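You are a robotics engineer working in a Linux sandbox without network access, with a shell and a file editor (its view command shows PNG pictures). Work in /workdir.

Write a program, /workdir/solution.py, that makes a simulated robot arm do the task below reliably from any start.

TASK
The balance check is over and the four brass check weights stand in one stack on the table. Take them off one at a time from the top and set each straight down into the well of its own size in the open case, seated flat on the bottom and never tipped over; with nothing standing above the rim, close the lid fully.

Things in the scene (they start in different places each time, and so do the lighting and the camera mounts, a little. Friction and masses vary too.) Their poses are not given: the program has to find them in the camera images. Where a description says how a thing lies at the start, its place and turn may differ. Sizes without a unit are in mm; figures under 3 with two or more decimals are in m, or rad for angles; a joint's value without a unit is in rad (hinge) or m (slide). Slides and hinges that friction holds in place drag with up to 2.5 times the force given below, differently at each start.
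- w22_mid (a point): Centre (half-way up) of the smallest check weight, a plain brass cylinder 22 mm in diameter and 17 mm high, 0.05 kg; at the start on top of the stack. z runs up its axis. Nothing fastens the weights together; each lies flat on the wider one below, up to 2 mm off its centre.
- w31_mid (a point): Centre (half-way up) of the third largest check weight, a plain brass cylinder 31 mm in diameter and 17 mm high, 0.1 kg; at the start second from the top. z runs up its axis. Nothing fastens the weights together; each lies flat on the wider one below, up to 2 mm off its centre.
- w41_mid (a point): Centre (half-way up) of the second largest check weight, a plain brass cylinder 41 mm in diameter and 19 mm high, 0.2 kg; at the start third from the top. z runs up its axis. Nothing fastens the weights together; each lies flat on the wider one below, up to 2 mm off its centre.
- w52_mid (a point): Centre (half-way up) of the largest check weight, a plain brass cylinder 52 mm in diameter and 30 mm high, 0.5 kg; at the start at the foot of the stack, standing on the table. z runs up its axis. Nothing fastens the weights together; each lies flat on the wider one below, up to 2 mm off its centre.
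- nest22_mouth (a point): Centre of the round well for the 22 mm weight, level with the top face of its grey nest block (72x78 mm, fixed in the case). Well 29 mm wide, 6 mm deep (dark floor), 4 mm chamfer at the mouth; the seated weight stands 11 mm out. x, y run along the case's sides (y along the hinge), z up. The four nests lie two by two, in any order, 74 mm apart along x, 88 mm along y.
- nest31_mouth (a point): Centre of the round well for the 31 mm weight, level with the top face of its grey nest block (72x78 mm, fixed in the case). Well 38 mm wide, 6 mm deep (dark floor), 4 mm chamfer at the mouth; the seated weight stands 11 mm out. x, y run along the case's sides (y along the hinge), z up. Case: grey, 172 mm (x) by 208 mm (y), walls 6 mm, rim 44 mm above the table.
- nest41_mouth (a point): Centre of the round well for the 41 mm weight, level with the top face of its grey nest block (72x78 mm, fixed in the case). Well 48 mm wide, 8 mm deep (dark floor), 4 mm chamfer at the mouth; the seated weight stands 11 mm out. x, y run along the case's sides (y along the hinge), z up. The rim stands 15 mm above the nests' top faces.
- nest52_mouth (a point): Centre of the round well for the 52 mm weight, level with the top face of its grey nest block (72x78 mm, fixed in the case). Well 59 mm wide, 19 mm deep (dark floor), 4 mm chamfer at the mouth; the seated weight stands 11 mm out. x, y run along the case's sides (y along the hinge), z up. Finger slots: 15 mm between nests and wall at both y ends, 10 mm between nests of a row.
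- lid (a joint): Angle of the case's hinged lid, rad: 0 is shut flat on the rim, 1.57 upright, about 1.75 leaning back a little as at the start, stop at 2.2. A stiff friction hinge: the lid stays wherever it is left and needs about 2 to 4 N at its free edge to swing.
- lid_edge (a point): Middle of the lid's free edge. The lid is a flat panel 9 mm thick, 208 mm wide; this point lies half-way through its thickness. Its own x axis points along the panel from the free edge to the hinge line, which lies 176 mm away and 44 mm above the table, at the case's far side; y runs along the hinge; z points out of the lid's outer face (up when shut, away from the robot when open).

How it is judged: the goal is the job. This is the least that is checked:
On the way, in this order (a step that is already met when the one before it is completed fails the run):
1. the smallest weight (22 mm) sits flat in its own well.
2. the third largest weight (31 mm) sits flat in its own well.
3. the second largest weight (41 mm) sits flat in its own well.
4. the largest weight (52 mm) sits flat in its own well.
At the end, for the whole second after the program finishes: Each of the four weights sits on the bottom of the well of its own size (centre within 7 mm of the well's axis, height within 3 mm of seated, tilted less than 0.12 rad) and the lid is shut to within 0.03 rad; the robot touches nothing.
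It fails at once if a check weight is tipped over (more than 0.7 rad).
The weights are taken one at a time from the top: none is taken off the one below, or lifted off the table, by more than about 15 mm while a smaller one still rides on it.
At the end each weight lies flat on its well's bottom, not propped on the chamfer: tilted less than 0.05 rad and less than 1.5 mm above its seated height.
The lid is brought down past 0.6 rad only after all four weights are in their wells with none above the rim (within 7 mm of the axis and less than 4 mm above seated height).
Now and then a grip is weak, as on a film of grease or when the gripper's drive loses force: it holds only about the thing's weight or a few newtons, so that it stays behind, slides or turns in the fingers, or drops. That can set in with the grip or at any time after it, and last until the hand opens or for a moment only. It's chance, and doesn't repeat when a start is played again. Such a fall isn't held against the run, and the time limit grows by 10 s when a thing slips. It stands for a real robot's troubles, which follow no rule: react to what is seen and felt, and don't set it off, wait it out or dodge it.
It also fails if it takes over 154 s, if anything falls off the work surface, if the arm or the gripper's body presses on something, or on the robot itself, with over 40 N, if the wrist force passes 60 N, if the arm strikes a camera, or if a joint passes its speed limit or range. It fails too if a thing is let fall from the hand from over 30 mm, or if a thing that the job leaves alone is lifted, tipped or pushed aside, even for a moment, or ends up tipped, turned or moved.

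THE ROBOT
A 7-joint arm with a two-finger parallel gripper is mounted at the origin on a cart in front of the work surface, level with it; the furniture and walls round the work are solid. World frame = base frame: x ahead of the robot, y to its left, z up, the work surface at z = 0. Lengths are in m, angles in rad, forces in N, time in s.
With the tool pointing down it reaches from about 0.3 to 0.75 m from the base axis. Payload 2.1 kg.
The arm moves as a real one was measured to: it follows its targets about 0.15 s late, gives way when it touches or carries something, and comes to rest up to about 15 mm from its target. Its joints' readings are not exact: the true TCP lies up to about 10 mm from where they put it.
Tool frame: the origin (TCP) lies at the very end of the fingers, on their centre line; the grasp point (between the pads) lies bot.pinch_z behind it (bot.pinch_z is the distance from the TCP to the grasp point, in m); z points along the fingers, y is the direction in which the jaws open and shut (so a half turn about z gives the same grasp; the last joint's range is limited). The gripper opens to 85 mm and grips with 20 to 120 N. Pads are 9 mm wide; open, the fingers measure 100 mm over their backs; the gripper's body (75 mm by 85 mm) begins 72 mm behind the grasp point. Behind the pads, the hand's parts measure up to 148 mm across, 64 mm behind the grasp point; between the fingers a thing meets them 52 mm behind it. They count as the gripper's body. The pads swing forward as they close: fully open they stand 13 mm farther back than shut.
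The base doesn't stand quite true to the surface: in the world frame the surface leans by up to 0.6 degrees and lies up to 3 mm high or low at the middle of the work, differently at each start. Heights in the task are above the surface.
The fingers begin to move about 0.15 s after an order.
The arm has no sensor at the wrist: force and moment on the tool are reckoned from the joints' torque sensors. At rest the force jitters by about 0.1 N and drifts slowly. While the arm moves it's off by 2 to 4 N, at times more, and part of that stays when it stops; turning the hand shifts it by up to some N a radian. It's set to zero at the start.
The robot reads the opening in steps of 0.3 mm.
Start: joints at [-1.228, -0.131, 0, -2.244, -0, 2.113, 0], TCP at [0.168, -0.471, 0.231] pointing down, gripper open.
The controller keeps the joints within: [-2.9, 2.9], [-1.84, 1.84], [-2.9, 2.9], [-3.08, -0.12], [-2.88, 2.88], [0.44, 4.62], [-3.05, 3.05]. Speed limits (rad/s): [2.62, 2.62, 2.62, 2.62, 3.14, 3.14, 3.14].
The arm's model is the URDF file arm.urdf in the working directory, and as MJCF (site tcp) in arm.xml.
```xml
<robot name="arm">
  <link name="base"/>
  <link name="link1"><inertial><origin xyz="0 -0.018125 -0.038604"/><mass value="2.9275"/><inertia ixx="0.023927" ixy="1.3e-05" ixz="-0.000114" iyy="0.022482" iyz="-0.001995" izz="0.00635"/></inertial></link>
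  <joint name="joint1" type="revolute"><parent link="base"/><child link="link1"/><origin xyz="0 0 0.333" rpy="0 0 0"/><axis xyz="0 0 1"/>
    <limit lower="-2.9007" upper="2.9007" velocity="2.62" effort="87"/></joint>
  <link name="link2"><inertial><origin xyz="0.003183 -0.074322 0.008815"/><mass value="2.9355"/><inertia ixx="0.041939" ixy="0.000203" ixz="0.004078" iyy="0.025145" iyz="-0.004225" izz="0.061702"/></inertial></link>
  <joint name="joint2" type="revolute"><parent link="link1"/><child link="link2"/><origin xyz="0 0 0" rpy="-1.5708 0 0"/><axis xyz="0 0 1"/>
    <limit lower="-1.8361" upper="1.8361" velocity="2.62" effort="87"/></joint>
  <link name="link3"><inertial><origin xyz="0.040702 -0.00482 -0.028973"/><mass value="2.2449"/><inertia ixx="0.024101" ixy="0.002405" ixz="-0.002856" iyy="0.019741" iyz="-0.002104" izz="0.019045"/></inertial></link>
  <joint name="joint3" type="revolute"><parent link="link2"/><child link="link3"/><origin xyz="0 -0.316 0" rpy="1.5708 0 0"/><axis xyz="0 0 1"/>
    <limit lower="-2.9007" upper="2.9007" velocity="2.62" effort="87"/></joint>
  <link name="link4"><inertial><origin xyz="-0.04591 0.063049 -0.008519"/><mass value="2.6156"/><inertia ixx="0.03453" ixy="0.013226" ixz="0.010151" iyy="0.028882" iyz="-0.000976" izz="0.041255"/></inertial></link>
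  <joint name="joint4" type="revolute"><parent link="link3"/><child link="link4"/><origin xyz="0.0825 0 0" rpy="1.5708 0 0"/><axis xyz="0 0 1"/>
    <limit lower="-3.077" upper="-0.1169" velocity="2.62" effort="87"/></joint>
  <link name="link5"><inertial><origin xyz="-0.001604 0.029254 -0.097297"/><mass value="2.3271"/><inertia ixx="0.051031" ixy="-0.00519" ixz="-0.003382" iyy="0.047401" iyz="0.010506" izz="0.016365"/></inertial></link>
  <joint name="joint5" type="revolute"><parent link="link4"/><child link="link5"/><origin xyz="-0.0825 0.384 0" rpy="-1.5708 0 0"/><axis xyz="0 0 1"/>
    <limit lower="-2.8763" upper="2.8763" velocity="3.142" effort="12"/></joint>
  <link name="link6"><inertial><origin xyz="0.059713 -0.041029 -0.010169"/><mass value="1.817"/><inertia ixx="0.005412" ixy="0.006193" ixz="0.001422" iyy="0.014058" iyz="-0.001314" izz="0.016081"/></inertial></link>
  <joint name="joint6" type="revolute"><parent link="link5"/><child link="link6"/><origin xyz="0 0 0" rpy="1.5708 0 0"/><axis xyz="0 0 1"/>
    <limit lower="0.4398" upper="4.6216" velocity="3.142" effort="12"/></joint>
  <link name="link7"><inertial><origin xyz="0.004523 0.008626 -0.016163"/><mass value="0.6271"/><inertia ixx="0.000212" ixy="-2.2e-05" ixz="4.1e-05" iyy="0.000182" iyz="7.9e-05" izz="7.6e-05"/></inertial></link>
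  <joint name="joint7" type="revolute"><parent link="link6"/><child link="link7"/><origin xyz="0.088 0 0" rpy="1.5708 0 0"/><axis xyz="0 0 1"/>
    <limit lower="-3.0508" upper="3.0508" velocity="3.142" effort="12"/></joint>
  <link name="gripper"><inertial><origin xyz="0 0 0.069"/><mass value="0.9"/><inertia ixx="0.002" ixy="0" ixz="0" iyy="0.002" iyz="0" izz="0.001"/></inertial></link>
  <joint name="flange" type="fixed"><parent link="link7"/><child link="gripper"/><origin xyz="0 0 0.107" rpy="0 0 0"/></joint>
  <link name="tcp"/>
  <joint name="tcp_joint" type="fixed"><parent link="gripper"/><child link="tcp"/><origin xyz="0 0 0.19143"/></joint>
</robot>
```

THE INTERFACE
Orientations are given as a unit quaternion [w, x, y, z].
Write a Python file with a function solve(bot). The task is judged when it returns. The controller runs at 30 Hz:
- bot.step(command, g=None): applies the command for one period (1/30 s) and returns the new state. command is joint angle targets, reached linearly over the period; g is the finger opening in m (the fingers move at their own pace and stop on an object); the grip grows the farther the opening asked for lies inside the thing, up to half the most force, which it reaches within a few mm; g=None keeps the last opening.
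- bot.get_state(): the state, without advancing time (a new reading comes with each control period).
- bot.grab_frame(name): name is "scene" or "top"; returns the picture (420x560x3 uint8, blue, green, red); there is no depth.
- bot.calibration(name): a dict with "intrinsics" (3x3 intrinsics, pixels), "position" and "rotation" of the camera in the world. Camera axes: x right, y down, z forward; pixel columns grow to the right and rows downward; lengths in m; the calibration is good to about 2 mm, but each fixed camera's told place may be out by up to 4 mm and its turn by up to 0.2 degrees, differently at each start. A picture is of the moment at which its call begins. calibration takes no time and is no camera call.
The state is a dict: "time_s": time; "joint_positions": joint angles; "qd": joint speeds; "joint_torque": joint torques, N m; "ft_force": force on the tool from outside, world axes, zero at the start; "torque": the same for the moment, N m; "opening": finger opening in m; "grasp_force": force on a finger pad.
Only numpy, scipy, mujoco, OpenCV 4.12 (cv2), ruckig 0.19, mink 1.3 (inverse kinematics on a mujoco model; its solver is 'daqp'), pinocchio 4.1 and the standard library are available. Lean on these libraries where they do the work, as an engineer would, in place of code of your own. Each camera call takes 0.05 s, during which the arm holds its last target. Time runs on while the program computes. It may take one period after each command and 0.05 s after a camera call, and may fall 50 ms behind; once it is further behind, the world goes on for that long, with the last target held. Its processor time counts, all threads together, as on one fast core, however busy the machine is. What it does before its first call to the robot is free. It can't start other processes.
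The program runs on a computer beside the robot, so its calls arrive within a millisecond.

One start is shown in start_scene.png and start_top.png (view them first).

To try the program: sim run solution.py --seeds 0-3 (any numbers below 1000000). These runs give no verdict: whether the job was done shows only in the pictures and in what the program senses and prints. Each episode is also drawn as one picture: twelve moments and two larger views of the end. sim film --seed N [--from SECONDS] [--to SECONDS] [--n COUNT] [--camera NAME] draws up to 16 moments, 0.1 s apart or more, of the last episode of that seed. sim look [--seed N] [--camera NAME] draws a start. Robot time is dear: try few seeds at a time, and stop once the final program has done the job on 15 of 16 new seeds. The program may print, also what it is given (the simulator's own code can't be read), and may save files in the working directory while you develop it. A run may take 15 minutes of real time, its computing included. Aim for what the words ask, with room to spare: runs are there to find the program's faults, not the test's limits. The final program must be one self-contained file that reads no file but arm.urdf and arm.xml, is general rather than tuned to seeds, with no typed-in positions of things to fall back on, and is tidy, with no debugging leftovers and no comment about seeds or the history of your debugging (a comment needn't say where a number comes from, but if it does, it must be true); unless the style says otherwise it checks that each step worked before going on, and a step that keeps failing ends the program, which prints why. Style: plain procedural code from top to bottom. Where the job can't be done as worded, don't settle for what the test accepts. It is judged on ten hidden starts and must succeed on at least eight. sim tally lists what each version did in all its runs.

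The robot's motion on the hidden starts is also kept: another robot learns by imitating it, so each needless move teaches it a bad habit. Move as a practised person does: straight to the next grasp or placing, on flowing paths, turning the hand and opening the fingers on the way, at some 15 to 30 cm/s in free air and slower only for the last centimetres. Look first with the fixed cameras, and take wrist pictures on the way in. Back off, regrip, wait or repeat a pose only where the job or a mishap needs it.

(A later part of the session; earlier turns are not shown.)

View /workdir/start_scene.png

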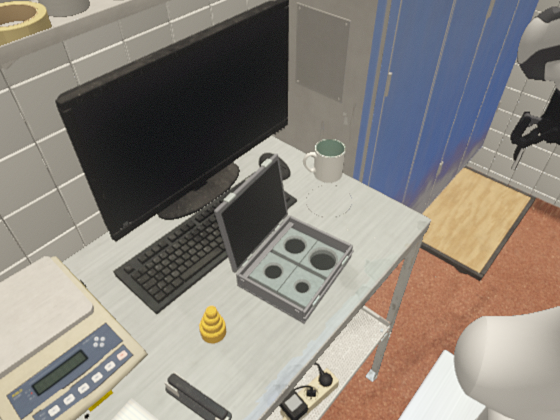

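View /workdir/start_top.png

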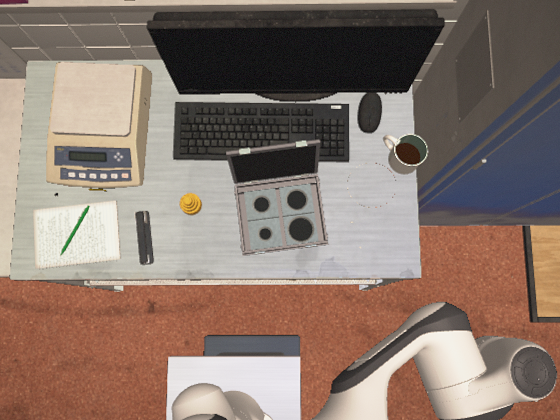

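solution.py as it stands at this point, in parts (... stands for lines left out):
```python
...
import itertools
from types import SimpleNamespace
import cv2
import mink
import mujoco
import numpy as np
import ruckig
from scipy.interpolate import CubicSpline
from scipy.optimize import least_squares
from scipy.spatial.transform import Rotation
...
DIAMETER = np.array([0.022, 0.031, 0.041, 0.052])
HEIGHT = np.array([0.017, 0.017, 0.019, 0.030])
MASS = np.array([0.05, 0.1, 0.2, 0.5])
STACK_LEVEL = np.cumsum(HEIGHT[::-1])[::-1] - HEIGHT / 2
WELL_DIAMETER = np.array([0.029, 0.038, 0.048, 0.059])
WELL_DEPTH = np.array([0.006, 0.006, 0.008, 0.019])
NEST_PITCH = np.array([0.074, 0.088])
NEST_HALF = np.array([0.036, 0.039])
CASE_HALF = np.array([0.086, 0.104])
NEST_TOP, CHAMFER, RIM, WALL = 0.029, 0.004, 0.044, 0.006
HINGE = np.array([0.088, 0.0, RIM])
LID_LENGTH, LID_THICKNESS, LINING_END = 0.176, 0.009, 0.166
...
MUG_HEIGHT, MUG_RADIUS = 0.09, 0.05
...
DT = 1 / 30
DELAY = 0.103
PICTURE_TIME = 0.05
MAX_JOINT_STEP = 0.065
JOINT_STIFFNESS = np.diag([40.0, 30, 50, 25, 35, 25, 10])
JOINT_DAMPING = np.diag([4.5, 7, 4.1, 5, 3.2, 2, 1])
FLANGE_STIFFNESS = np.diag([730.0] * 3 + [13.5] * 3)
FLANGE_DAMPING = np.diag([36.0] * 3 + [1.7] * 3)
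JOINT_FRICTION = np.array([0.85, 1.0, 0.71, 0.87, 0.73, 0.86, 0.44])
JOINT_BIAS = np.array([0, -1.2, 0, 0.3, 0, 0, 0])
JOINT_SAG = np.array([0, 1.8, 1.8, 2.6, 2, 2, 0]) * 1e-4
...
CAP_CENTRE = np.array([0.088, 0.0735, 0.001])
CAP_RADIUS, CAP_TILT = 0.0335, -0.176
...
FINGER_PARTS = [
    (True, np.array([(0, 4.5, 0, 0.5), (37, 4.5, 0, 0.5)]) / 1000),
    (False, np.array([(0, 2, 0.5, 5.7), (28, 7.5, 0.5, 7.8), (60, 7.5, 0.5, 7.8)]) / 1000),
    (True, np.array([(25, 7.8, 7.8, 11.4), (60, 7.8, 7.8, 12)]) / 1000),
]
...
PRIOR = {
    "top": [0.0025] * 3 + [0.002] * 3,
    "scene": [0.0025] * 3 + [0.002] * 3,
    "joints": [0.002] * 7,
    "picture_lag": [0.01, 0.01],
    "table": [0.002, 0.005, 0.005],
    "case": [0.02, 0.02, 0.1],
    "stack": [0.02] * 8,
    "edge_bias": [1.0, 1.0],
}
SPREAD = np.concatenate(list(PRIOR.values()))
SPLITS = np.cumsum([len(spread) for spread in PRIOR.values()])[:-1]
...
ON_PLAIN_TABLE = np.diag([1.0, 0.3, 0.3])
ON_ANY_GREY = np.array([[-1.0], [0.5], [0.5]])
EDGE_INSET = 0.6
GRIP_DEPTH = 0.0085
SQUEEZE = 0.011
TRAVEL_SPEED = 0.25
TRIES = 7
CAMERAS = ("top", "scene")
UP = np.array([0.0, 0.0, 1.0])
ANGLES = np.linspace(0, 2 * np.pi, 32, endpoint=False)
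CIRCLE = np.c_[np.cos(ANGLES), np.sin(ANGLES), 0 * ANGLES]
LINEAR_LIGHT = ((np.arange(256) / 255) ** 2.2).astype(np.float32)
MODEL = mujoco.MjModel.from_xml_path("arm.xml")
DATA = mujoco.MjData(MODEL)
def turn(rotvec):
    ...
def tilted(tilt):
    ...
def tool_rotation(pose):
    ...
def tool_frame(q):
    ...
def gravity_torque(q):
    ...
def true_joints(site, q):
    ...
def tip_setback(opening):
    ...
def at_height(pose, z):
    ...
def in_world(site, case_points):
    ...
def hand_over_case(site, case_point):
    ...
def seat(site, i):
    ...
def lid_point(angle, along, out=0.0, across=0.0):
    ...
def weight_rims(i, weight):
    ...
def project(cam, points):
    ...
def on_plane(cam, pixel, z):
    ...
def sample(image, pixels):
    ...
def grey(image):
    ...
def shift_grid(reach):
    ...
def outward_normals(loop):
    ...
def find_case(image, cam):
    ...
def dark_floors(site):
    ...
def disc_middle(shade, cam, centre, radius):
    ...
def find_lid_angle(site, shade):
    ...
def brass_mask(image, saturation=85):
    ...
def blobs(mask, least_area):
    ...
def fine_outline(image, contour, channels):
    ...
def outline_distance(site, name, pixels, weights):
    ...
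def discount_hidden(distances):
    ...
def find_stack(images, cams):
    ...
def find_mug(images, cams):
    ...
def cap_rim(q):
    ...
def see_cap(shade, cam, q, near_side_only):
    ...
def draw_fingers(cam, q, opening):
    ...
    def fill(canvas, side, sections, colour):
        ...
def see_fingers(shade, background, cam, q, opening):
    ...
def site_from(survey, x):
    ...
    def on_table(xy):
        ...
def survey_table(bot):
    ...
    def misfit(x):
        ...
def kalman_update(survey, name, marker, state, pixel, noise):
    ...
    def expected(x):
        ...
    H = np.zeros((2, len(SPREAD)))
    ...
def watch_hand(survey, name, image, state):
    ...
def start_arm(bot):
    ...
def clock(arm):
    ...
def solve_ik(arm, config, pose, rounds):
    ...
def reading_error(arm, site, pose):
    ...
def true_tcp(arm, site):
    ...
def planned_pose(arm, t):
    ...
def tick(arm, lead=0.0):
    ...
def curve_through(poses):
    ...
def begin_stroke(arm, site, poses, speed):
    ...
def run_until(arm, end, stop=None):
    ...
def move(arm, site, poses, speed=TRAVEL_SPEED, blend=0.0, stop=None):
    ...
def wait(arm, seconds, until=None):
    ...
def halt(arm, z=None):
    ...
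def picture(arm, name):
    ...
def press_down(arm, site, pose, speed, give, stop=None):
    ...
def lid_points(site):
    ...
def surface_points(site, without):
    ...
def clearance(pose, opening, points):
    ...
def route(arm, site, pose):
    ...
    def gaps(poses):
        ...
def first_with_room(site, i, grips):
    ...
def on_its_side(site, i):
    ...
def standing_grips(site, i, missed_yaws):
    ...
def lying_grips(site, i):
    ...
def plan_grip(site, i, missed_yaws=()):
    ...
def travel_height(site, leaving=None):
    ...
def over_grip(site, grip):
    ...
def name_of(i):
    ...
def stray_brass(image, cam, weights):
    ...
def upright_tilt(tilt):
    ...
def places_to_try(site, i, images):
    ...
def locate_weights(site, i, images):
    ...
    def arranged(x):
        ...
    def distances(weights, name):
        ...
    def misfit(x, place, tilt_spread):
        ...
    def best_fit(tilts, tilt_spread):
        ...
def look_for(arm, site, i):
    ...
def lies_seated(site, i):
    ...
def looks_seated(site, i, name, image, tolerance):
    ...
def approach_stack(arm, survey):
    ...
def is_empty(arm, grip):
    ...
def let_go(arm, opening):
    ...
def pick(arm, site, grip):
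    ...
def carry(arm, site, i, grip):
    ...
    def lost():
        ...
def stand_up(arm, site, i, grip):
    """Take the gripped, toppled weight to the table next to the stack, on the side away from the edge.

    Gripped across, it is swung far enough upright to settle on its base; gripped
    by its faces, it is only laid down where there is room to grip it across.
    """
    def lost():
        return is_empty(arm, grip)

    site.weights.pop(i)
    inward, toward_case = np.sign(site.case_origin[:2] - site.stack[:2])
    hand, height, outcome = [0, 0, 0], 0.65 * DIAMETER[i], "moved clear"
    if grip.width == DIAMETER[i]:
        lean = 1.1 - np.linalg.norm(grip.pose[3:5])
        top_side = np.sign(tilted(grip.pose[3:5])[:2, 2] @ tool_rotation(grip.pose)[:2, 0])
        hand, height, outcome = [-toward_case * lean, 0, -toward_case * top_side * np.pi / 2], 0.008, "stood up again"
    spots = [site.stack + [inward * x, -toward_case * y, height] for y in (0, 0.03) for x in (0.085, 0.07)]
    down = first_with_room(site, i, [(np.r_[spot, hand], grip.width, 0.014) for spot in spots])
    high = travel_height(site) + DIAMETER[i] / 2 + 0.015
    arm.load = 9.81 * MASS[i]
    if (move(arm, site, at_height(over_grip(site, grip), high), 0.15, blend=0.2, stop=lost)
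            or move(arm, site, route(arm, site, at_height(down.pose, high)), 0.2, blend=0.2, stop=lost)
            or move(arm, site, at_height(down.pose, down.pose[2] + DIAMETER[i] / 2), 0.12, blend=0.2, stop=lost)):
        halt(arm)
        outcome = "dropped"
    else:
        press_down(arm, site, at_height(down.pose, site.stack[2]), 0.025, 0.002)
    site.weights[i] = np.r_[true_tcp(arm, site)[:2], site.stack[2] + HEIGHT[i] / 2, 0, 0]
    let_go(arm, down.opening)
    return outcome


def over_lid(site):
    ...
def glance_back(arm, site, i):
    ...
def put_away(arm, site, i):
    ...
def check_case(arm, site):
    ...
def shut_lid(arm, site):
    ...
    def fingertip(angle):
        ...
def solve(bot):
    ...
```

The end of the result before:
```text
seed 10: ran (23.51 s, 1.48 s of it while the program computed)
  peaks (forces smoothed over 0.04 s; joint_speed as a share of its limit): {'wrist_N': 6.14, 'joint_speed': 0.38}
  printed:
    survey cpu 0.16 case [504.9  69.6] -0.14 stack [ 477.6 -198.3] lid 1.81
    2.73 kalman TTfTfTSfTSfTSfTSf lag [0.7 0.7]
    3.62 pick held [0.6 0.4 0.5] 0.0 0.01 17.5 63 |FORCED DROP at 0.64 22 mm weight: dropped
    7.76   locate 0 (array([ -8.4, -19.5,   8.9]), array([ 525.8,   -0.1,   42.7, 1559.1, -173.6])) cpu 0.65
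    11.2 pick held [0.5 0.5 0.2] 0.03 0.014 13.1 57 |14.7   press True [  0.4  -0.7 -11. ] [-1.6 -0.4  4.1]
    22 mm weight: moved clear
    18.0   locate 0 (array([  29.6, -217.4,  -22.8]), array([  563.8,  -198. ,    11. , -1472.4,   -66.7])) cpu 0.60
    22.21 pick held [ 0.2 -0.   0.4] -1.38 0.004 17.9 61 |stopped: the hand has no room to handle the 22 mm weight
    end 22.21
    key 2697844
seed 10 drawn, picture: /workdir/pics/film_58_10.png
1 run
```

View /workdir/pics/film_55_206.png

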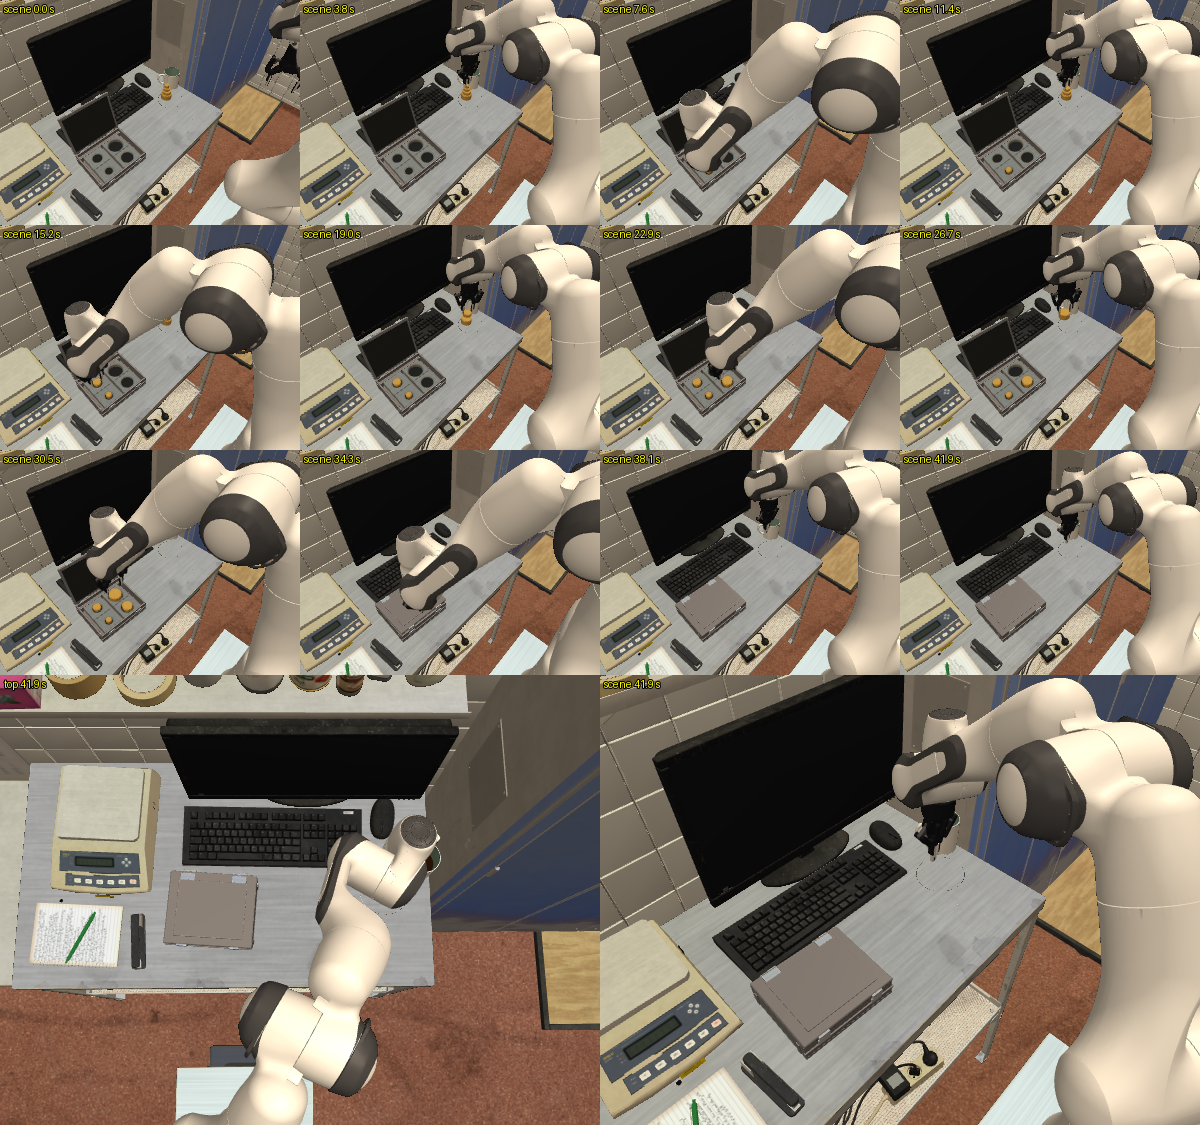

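```bash
cd /workdir; python - <<'E'
s=open('solution.py').read()
def rep(a,b,n=1):
    global s
    assert s.count(a)==n,(a,s.count(a)); s=s.replace(a,b)
rep("    inward, toward_case = np.sign(site.case_origin[:2] - site.stack[:2])\n","    toward_case = np.sign(site.case_origin[1] - site.stack[1])\n")
rep("    spots = [site.stack + [inward * x, -toward_case * y, height] for y in (0, 0.03) for x in (0.085, 0.07)]\n",
"""    # The table is known to reach as far forward as the case does.
    x = max(-0.085, site.case_origin[0] - CASE_HALF[0] - 0.01 - site.stack[0])
    spots = [site.stack + [x, toward_case * y, height] for y in (0, 0.04, 0.08, -0.04, -0.1) if np.hypot(x, y) > 0.07]
""")
rep("to the table next to the stack, on the side away from the edge.","to a free place on the table near the stack.")
open('solution.py','w').write(s)
E
awk 'length>120{print FNR}' solution.py; ./mk 0 0:0.64; sim run dev.py --seeds 10 | cut -c1-200
```

```text
seed 10: ran (39.54 s, 0.86 s of it while the program computed)
  peaks (forces smoothed over 0.04 s; joint_speed as a share of its limit): {'wrist_N': 17.37, 'joint_speed': 0.3}
  printed:
    survey cpu 0.15 case [504.9  69.6] -0.14 stack [ 477.6 -198.3] lid 1.81
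    2.73 kalman TTfTfTSfTSfTSfTSf lag [0.7 0.7]
    3.62 pick held [0.6 0.4 0.5] 0.0 0.01 17.5 63 |FORCED DROP at 0.64 22 mm weight: dropped
    7.76   locate 0 (array([ -3.6, -14.1,   5.2]), array([530.5,   5.3,  39. ,   0.1,   0. ])) cpu 0.60
    11.32 pick held [0.6 0.6 0.5] 0.0 0.009 17.5 62 |13.49   press True [ 1.6 -0.1 -3.6] [-0.  -0.9  4.4]
    22 mm weight: not felt seated
    seat 0 True [1.5 1.4] |16.27 pick held [ 0.7 -0.1  0.5] 0.0 0.011 26.8 62 |18.94   press True [ 0.6 -0.1 -2.4] [-2.4 -2.4  2.3]
    31 mm weight: not felt seated
    seat 1 True [0.6 1.5] |21.62 pick held [ 0.5 -0.5  0.8] 0.0 0.014 37.0 62 |24.79   press True [ 0.9  0.5 -0.6] [-1.4 -1.2  4.7]
    28.06 pick held [ 0.4 -0.5  1.1] 0.0 0.082 47.9 65 |31.79   press True [1.2 0.6 0.5] [-1.8 -1.   0.8]
    seat 0 True [0.8 1.2] |seat 1 True [0.1 0.9] |seat 2 True [-0.3  1.9] |seat 3 True [0.3 1.5] |37.27   press True [-1.5 -0.3  0.8] [-3.6 -0.9 15.2]
    done: four weights seated, lid shut
    end 38.24
    key 2697844
seed 10 drawn, picture: /workdir/pics/film_59_10.png
1 run
```

```bash
cd /workdir; sim run dev.py --seeds 10 | cut -c1-200
```

```bash
cd /workdir; md5sum solution.py; sim run solution.py --seeds 400-407
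```

```text
seed 10: ran (63.95 s, 2.13 s of it while the program computed)
  peaks (forces smoothed over 0.04 s; joint_speed as a share of its limit): {'wrist_N': 17.38, 'joint_speed': 0.62}
  printed:
    survey cpu 0.14 case [504.9  69.6] -0.14 stack [ 477.6 -198.3] lid 1.81
    2.73 kalman TTfTfTSfTSfTSfTSf lag [0.7 0.7]
    3.62 pick held [0.6 0.4 0.5] 0.0 0.01 17.5 63 |FORCED DROP at 0.64 22 mm weight: dropped
    7.76   locate 0 (array([ -8.4, -19.5,   8.9]), array([ 525.8,   -0.1,   42.7, 1559.1, -173.6])) cpu 0.64
    11.27 pick held [0.5 0.5 0.2] 0.03 0.014 13.1 57 |14.53   press True [ 1.1 -0.3 -5.8] [-2.4 -0.3  5.6]
    22 mm weight: moved clear
    17.47   locate 0 (array([-126. , -177.1,  -21.3]), array([  408.2,  -157.7,    12.5, -1456.4,   -96.7])) cpu 0.53
    21.57 pick held [ 0.2 -0.2  0.4] -1.36 0.02 17.9 61 |27.4   press True [  2.4  -0.7 -15.3] [ 0.1 -0.7  5. ]
    22 mm weight: stood up again
    31.23   locate 0 (array([-125.5, -173.3,  -23.2]), array([ 408.7, -153.9,   10.5,   -0. ,    0.2])) cpu 0.56
    34.87 pick held [0.2 0.3 0.6] 0.0 0.025 17.5 62 |37.9   press True [ 0.9  0.4 -1.1] [-2.2 -0.4  4.5]
    40.73 pick held [ 0.6 -0.4  0.5] 0.0 0.011 26.8 62 |43.3   press True [0.7 0.  0.6] [-0.9 -2.6  4.8]
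    46.07 pick held [ 0.5 -0.7  0.7] 0.0 0.014 37.0 62 |49.2   press True [ 0.8  0.6 -0.6] [-1.8 -1.8  3.2]
    52.47 pick held [ 0.5 -0.4  1.1] 0.0 0.082 47.9 65 |56.2   press True [1.1 0.7 0.5] [-1.  -2.3  2.5]
    seat 0 True [1.  1.8] |seat 1 True [0.1 0.9] |seat 2 True [-0.3  1.9] |seat 3 True [0.1 1.6] |61.68   press True [-1.6 -0.2  0.8] [-3.2 -2.  13.7]
    done: four weights seated, lid shut
    end 62.65
    key 2697844
seed 10 drawn, picture: /workdir/pics/film_60_10.png
1 run
```

```text
5a92557a70ea76e4b0557c83e3fb3428  solution.py
seed 400: ran (37.87 s, 0.15 s of it while the program computed)
  peaks (forces smoothed over 0.04 s; joint_speed as a share of its limit): {'wrist_N': 17.98, 'joint_speed': 0.29}
  printed:
    31 mm weight: left behind
    done: four weights seated, lid shut
seed 401: ran (29.82 s, 0.17 s of it while the program computed)
  peaks (forces smoothed over 0.04 s; joint_speed as a share of its limit): {'wrist_N': 19.88, 'joint_speed': 0.28}
  printed:
    done: four weights seated, lid shut
seed 402: ran (30.74 s, 0.14 s of it while the program computed)
  peaks (forces smoothed over 0.04 s; joint_speed as a share of its limit): {'wrist_N': 17.15, 'joint_speed': 0.34}
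  printed:
    done: four weights seated, lid shut
seed 403: ran (35.43 s, 0.17 s of it while the program computed)
  peaks (forces smoothed over 0.04 s; joint_speed as a share of its limit): {'wrist_N': 18.9, 'joint_speed': 0.3}
  printed:
    done: four weights seated, lid shut
seed 404: ran (32.54 s, 0.16 s of it while the program computed)
  peaks (forces smoothed over 0.04 s; joint_speed as a share of its limit): {'wrist_N': 20.21, 'joint_speed': 0.36}
  printed:
    done: four weights seated, lid shut
seed 405: ran (33.55 s, 0.23 s of it while the program computed)
  peaks (forces smoothed over 0.04 s; joint_speed as a share of its limit): {'wrist_N': 17.4, 'joint_speed': 0.27}
  printed:
    done: four weights seated, lid shut
seed 406: ran (29.83 s, 0.22 s of it while the program computed)
  peaks (forces smoothed over 0.04 s; joint_speed as a share of its limit): {'wrist_N': 21.46, 'joint_speed': 0.27}
  printed:
    done: four weights seated, lid shut
seed 407: ran (30.24 s, 0.17 s of it while the program computed)
  peaks (forces smoothed over 0.04 s; joint_speed as a share of its limit): {'wrist_N': 19.26, 'joint_speed': 0.3}
  printed:
    done: four weights seated, lid shut
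seed 400 drawn, picture: /workdir/pics/film_68_400.png
seed 401 drawn, picture: /workdir/pics/film_68_401.png
seed 402 drawn, picture: /workdir/pics/film_68_402.png
seed 403 drawn, picture: /workdir/pics/film_68_403.png
seed 404 drawn, picture: /workdir/pics/film_68_404.png
seed 405 drawn, picture: /workdir/pics/film_68_405.png
seed 406 drawn, picture: /workdir/pics/film_68_406.png
seed 407 drawn, picture: /workdir/pics/film_68_407.png
8 run
```

```bash
cd /workdir; sim run solution.py --seeds 408-415 | grep -v drawn; python - <<'E'
import cv2,glob,numpy as np
F=[glob.glob(f'pics/film_*_{s}.png')[0] for s in range(400,416)]; t=[]
for s,f in zip(range(400,416),F):
    im=cv2.imread(f); a=np.hstack([cv2.resize(im[450:675,300:600][60:,30:260],(250,180)),cv2.resize(im[675:,600:][120:,60:520],(250,180))]); cv2.putText(a,str(s),(3,16),0,.55,(0,255,255),2); t.append(a)
cv2.imwrite('pics/c.png',np.vstack([np.hstack(t[i:i+4]) for i in range(0,16,4)]))
E
```

View /workdir/pics/c.png

```text
seed 408: ran (34.0 s, 0.27 s of it while the program computed)
  peaks (forces smoothed over 0.04 s; joint_speed as a share of its limit): {'wrist_N': 19.0, 'joint_speed': 0.28}
  printed:
    41 mm weight: not felt seated
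    52 mm weight: not felt seated
    done: four weights seated, lid shut
seed 409: ran (30.38 s, 0.17 s of it while the program computed)
  peaks (forces smoothed over 0.04 s; joint_speed as a share of its limit): {'wrist_N': 20.0, 'joint_speed': 0.29}
  printed:
    done: four weights seated, lid shut
seed 410: ran (30.19 s, 0.17 s of it while the program computed)
  peaks (forces smoothed over 0.04 s; joint_speed as a share of its limit): {'wrist_N': 19.09, 'joint_speed': 0.29}
  printed:
    done: four weights seated, lid shut
seed 411: ran (34.08 s, 0.16 s of it while the program computed)
  peaks (forces smoothed over 0.04 s; joint_speed as a share of its limit): {'wrist_N': 16.33, 'joint_speed': 0.28}
  printed:
    done: four weights seated, lid shut
seed 412: ran (32.47 s, 0.19 s of it while the program computed)
  peaks (forces smoothed over 0.04 s; joint_speed as a share of its limit): {'wrist_N': 18.42, 'joint_speed': 0.29}
  printed:
    done: four weights seated, lid shut
seed 413: ran (33.07 s, 0.22 s of it while the program computed)
  peaks (forces smoothed over 0.04 s; joint_speed as a share of its limit): {'wrist_N': 18.78, 'joint_speed': 0.29}
  printed:
    done: four weights seated, lid shut
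seed 414: ran (31.17 s, 0.23 s of it while the program computed)
  peaks (forces smoothed over 0.04 s; joint_speed as a share of its limit): {'wrist_N': 18.57, 'joint_speed': 0.29}
  printed:
    done: four weights seated, lid shut
seed 415: ran (32.83 s, 0.2 s of it while the program computed)
  peaks (forces smoothed over 0.04 s; joint_speed as a share of its limit): {'wrist_N': 20.43, 'joint_speed': 0.28}
  printed:
    done: four weights seated, lid shut
8 run
```

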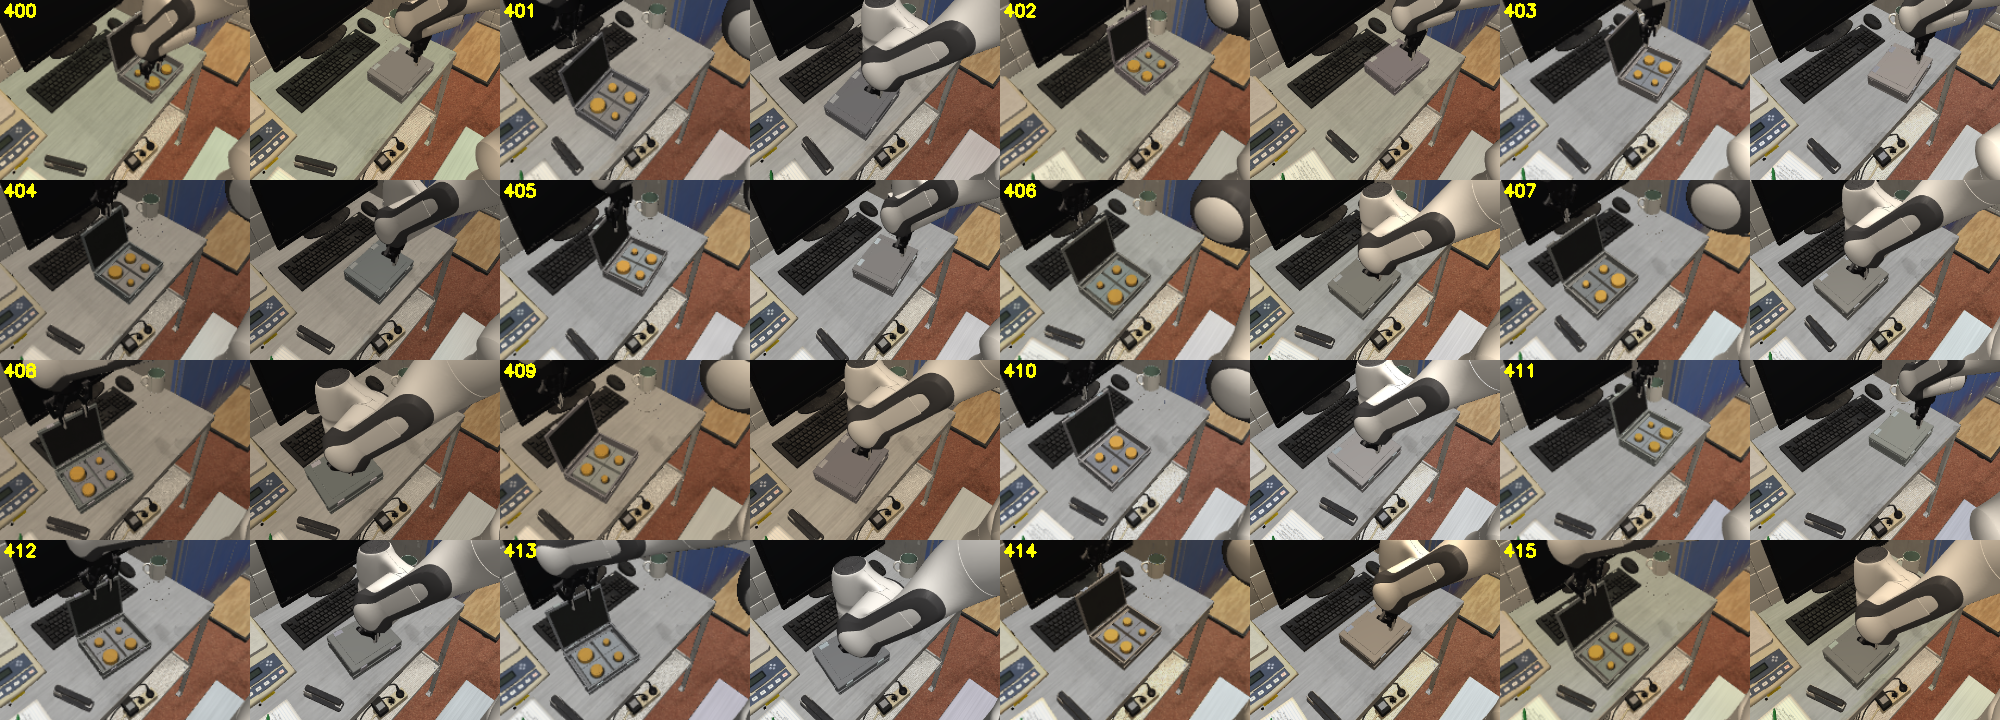

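```bash
cd /workdir; f=$(sim film --seed 408 --from 29 --to 34 --n 4 | cut -d' ' -f2); cp $f pics/c.png; sim tally | tail -8; md5sum solution.py; grep -n -i -E "seed|debug|DBG|pickle" solution.py; sed -n 1,92p solution.py
```

View /workdir/pics/c.png

```text
version 16, dev.py: 1 runs, on seeds 100; peak wrist force 9 N, highest fall 0 mm, largest shift of a thing to be left alone 0 mm
version 17, dev.py: 4 runs, on seeds 2,100-102; peak wrist force 21 N, highest fall 4 mm, largest shift of a thing to be left alone 0 mm
version 18, solution.py: 8 runs, on seeds 200-207; peak wrist force 21 N, highest fall 0 mm, largest shift of a thing to be left alone 0 mm
version 19, dev.py: 1 runs, on seeds 206; peak wrist force 1 N, highest fall 0 mm, largest shift of a thing to be left alone 0 mm
version 20, dev.py: 3 runs, on seeds 206,314,318; peak wrist force 18 N, highest fall 0 mm, largest shift of a thing to be left alone 0 mm
version 21, dev.py: 1 runs, on seeds 10; peak wrist force 6 N, highest fall 9 mm, largest shift of a thing to be left alone 0 mm
version 22, dev.py: 2 runs, on seeds 10; peak wrist force 17 N, highest fall 9 mm, largest shift of a thing to be left alone 0 mm
version 23, solution.py as it stands: 16 runs, on seeds 400-415; peak wrist force 22 N, highest fall 0 mm, largest shift of a thing to be left alone 0 mm
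5a92557a70ea76e4b0557c83e3fb3428  solution.py
"""Put the four check weights from their stack into the case and shut the lid.

The fixed cameras locate the stack and the wells.  On the way to the stack they
also watch the wrist cap and the fingertips, and a Kalman filter ties cameras,
joint readings and table together.  Grips and seatings are checked by feel and
by sight; a weight that gets away is looked for and picked up again.

A pose is (x, y, z, tilt about x, tilt about y, yaw) of the TCP.  Weights are
numbered 0 to 3 from the smallest.  Units are m, rad, N and s.
"""
import itertools
from types import SimpleNamespace

import cv2
import mink
import mujoco
import numpy as np
import ruckig
from scipy.interpolate import CubicSpline
from scipy.optimize import least_squares
from scipy.spatial.transform import Rotation

# The weights and the case.  Case frame: origin on the table under its middle, x toward the hinge.
DIAMETER = np.array([0.022, 0.031, 0.041, 0.052])
HEIGHT = np.array([0.017, 0.017, 0.019, 0.030])
MASS = np.array([0.05, 0.1, 0.2, 0.5])
STACK_LEVEL = np.cumsum(HEIGHT[::-1])[::-1] - HEIGHT / 2
WELL_DIAMETER = np.array([0.029, 0.038, 0.048, 0.059])
WELL_DEPTH = np.array([0.006, 0.006, 0.008, 0.019])
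NEST_PITCH = np.array([0.074, 0.088])
NEST_HALF = np.array([0.036, 0.039])
CASE_HALF = np.array([0.086, 0.104])
NEST_TOP, CHAMFER, RIM, WALL = 0.029, 0.004, 0.044, 0.006
HINGE = np.array([0.088, 0.0, RIM])
LID_LENGTH, LID_THICKNESS, LINING_END = 0.176, 0.009, 0.166
# The mug is the only other tall thing that can stand close to the stack; its radius includes a margin.
MUG_HEIGHT, MUG_RADIUS = 0.09, 0.05

# The arm behaves as a delayed joint and flange impedance with dry friction and some sag.
DT = 1 / 30
DELAY = 0.103
PICTURE_TIME = 0.05
MAX_JOINT_STEP = 0.065
JOINT_STIFFNESS = np.diag([40.0, 30, 50, 25, 35, 25, 10])
JOINT_DAMPING = np.diag([4.5, 7, 4.1, 5, 3.2, 2, 1])
FLANGE_STIFFNESS = np.diag([730.0] * 3 + [13.5] * 3)
FLANGE_DAMPING = np.diag([36.0] * 3 + [1.7] * 3)
JOINT_FRICTION = np.array([0.85, 1.0, 0.71, 0.87, 0.73, 0.86, 0.44])
JOINT_BIAS = np.array([0, -1.2, 0, 0.3, 0, 0, 0])
JOINT_SAG = np.array([0, 1.8, 1.8, 2.6, 2, 2, 0]) * 1e-4

# The dark round cap on link 6, in that link's frame.
CAP_CENTRE = np.array([0.088, 0.0735, 0.001])
CAP_RADIUS, CAP_TILT = 0.0335, -0.176
# Pad, blade and rib of a finger from the inside out: whether it is dark, and its
# cross-sections as (distance from the tip, half width, inner face, outer face).
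FINGER_PARTS = [
    (True, np.array([(0, 4.5, 0, 0.5), (37, 4.5, 0, 0.5)]) / 1000),
    (False, np.array([(0, 2, 0.5, 5.7), (28, 7.5, 0.5, 7.8), (60, 7.5, 0.5, 7.8)]) / 1000),
    (True, np.array([(25, 7.8, 7.8, 11.4), (60, 7.8, 7.8, 12)]) / 1000),
]

# Unknowns of the calibration and their prior spread.
PRIOR = {
    "top": [0.0025] * 3 + [0.002] * 3,
    "scene": [0.0025] * 3 + [0.002] * 3,
    "joints": [0.002] * 7,
    "picture_lag": [0.01, 0.01],
    "table": [0.002, 0.005, 0.005],
    "case": [0.02, 0.02, 0.1],
    "stack": [0.02] * 8,
    "edge_bias": [1.0, 1.0],
}
SPREAD = np.concatenate(list(PRIOR.values()))
SPLITS = np.cumsum([len(spread) for spread in PRIOR.values()])[:-1]

# Colour mixes for finding brass edges.  The second is blind to shades of grey, but puts the edge a little inside.
ON_PLAIN_TABLE = np.diag([1.0, 0.3, 0.3])
ON_ANY_GREY = np.array([[-1.0], [0.5], [0.5]])
EDGE_INSET = 0.6

GRIP_DEPTH = 0.0085
SQUEEZE = 0.011
TRAVEL_SPEED = 0.25
TRIES = 7
CAMERAS = ("top", "scene")
UP = np.array([0.0, 0.0, 1.0])
ANGLES = np.linspace(0, 2 * np.pi, 32, endpoint=False)
CIRCLE = np.c_[np.cos(ANGLES), np.sin(ANGLES), 0 * ANGLES]
LINEAR_LIGHT = ((np.arange(256) / 255) ** 2.2).astype(np.float32)
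MODEL = mujoco.MjModel.from_xml_path("arm.xml")
DATA = mujoco.MjData(MODEL)
```

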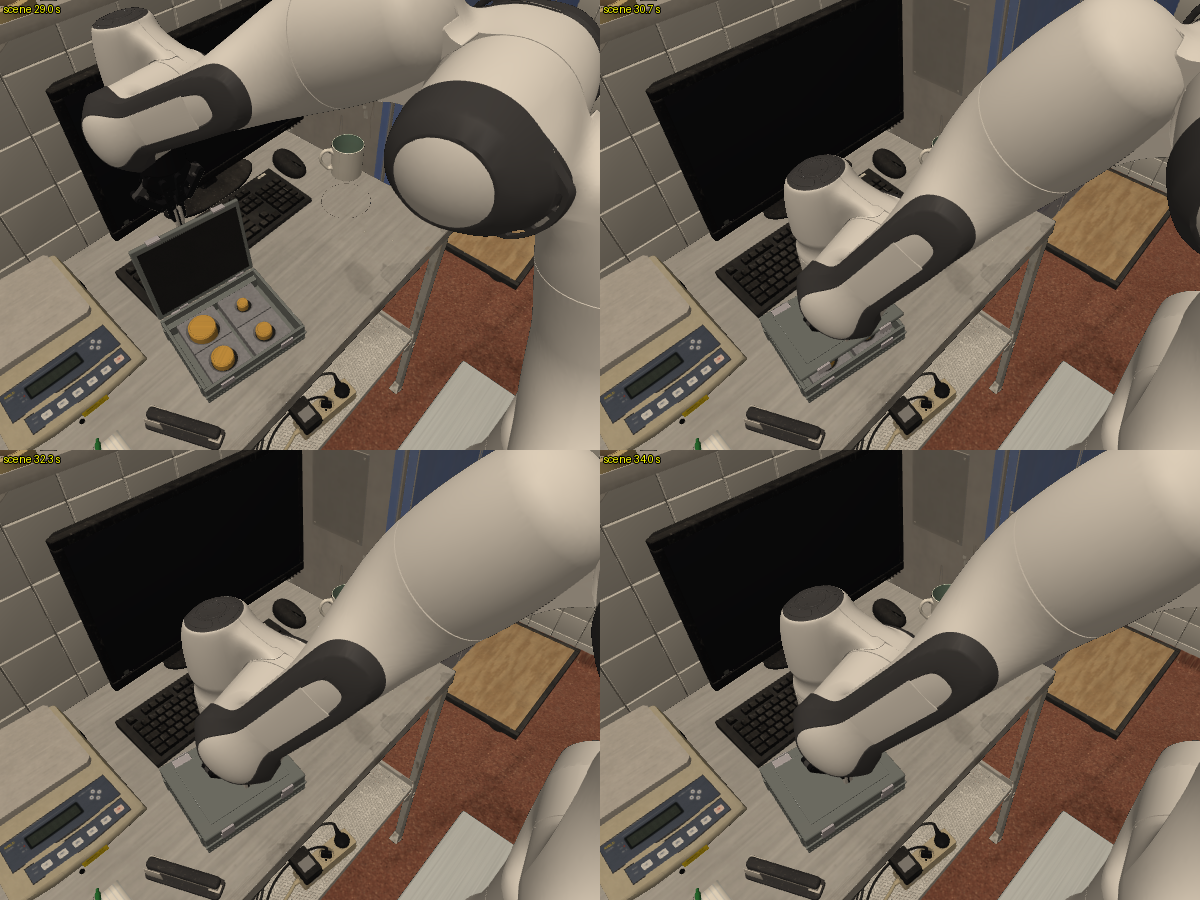

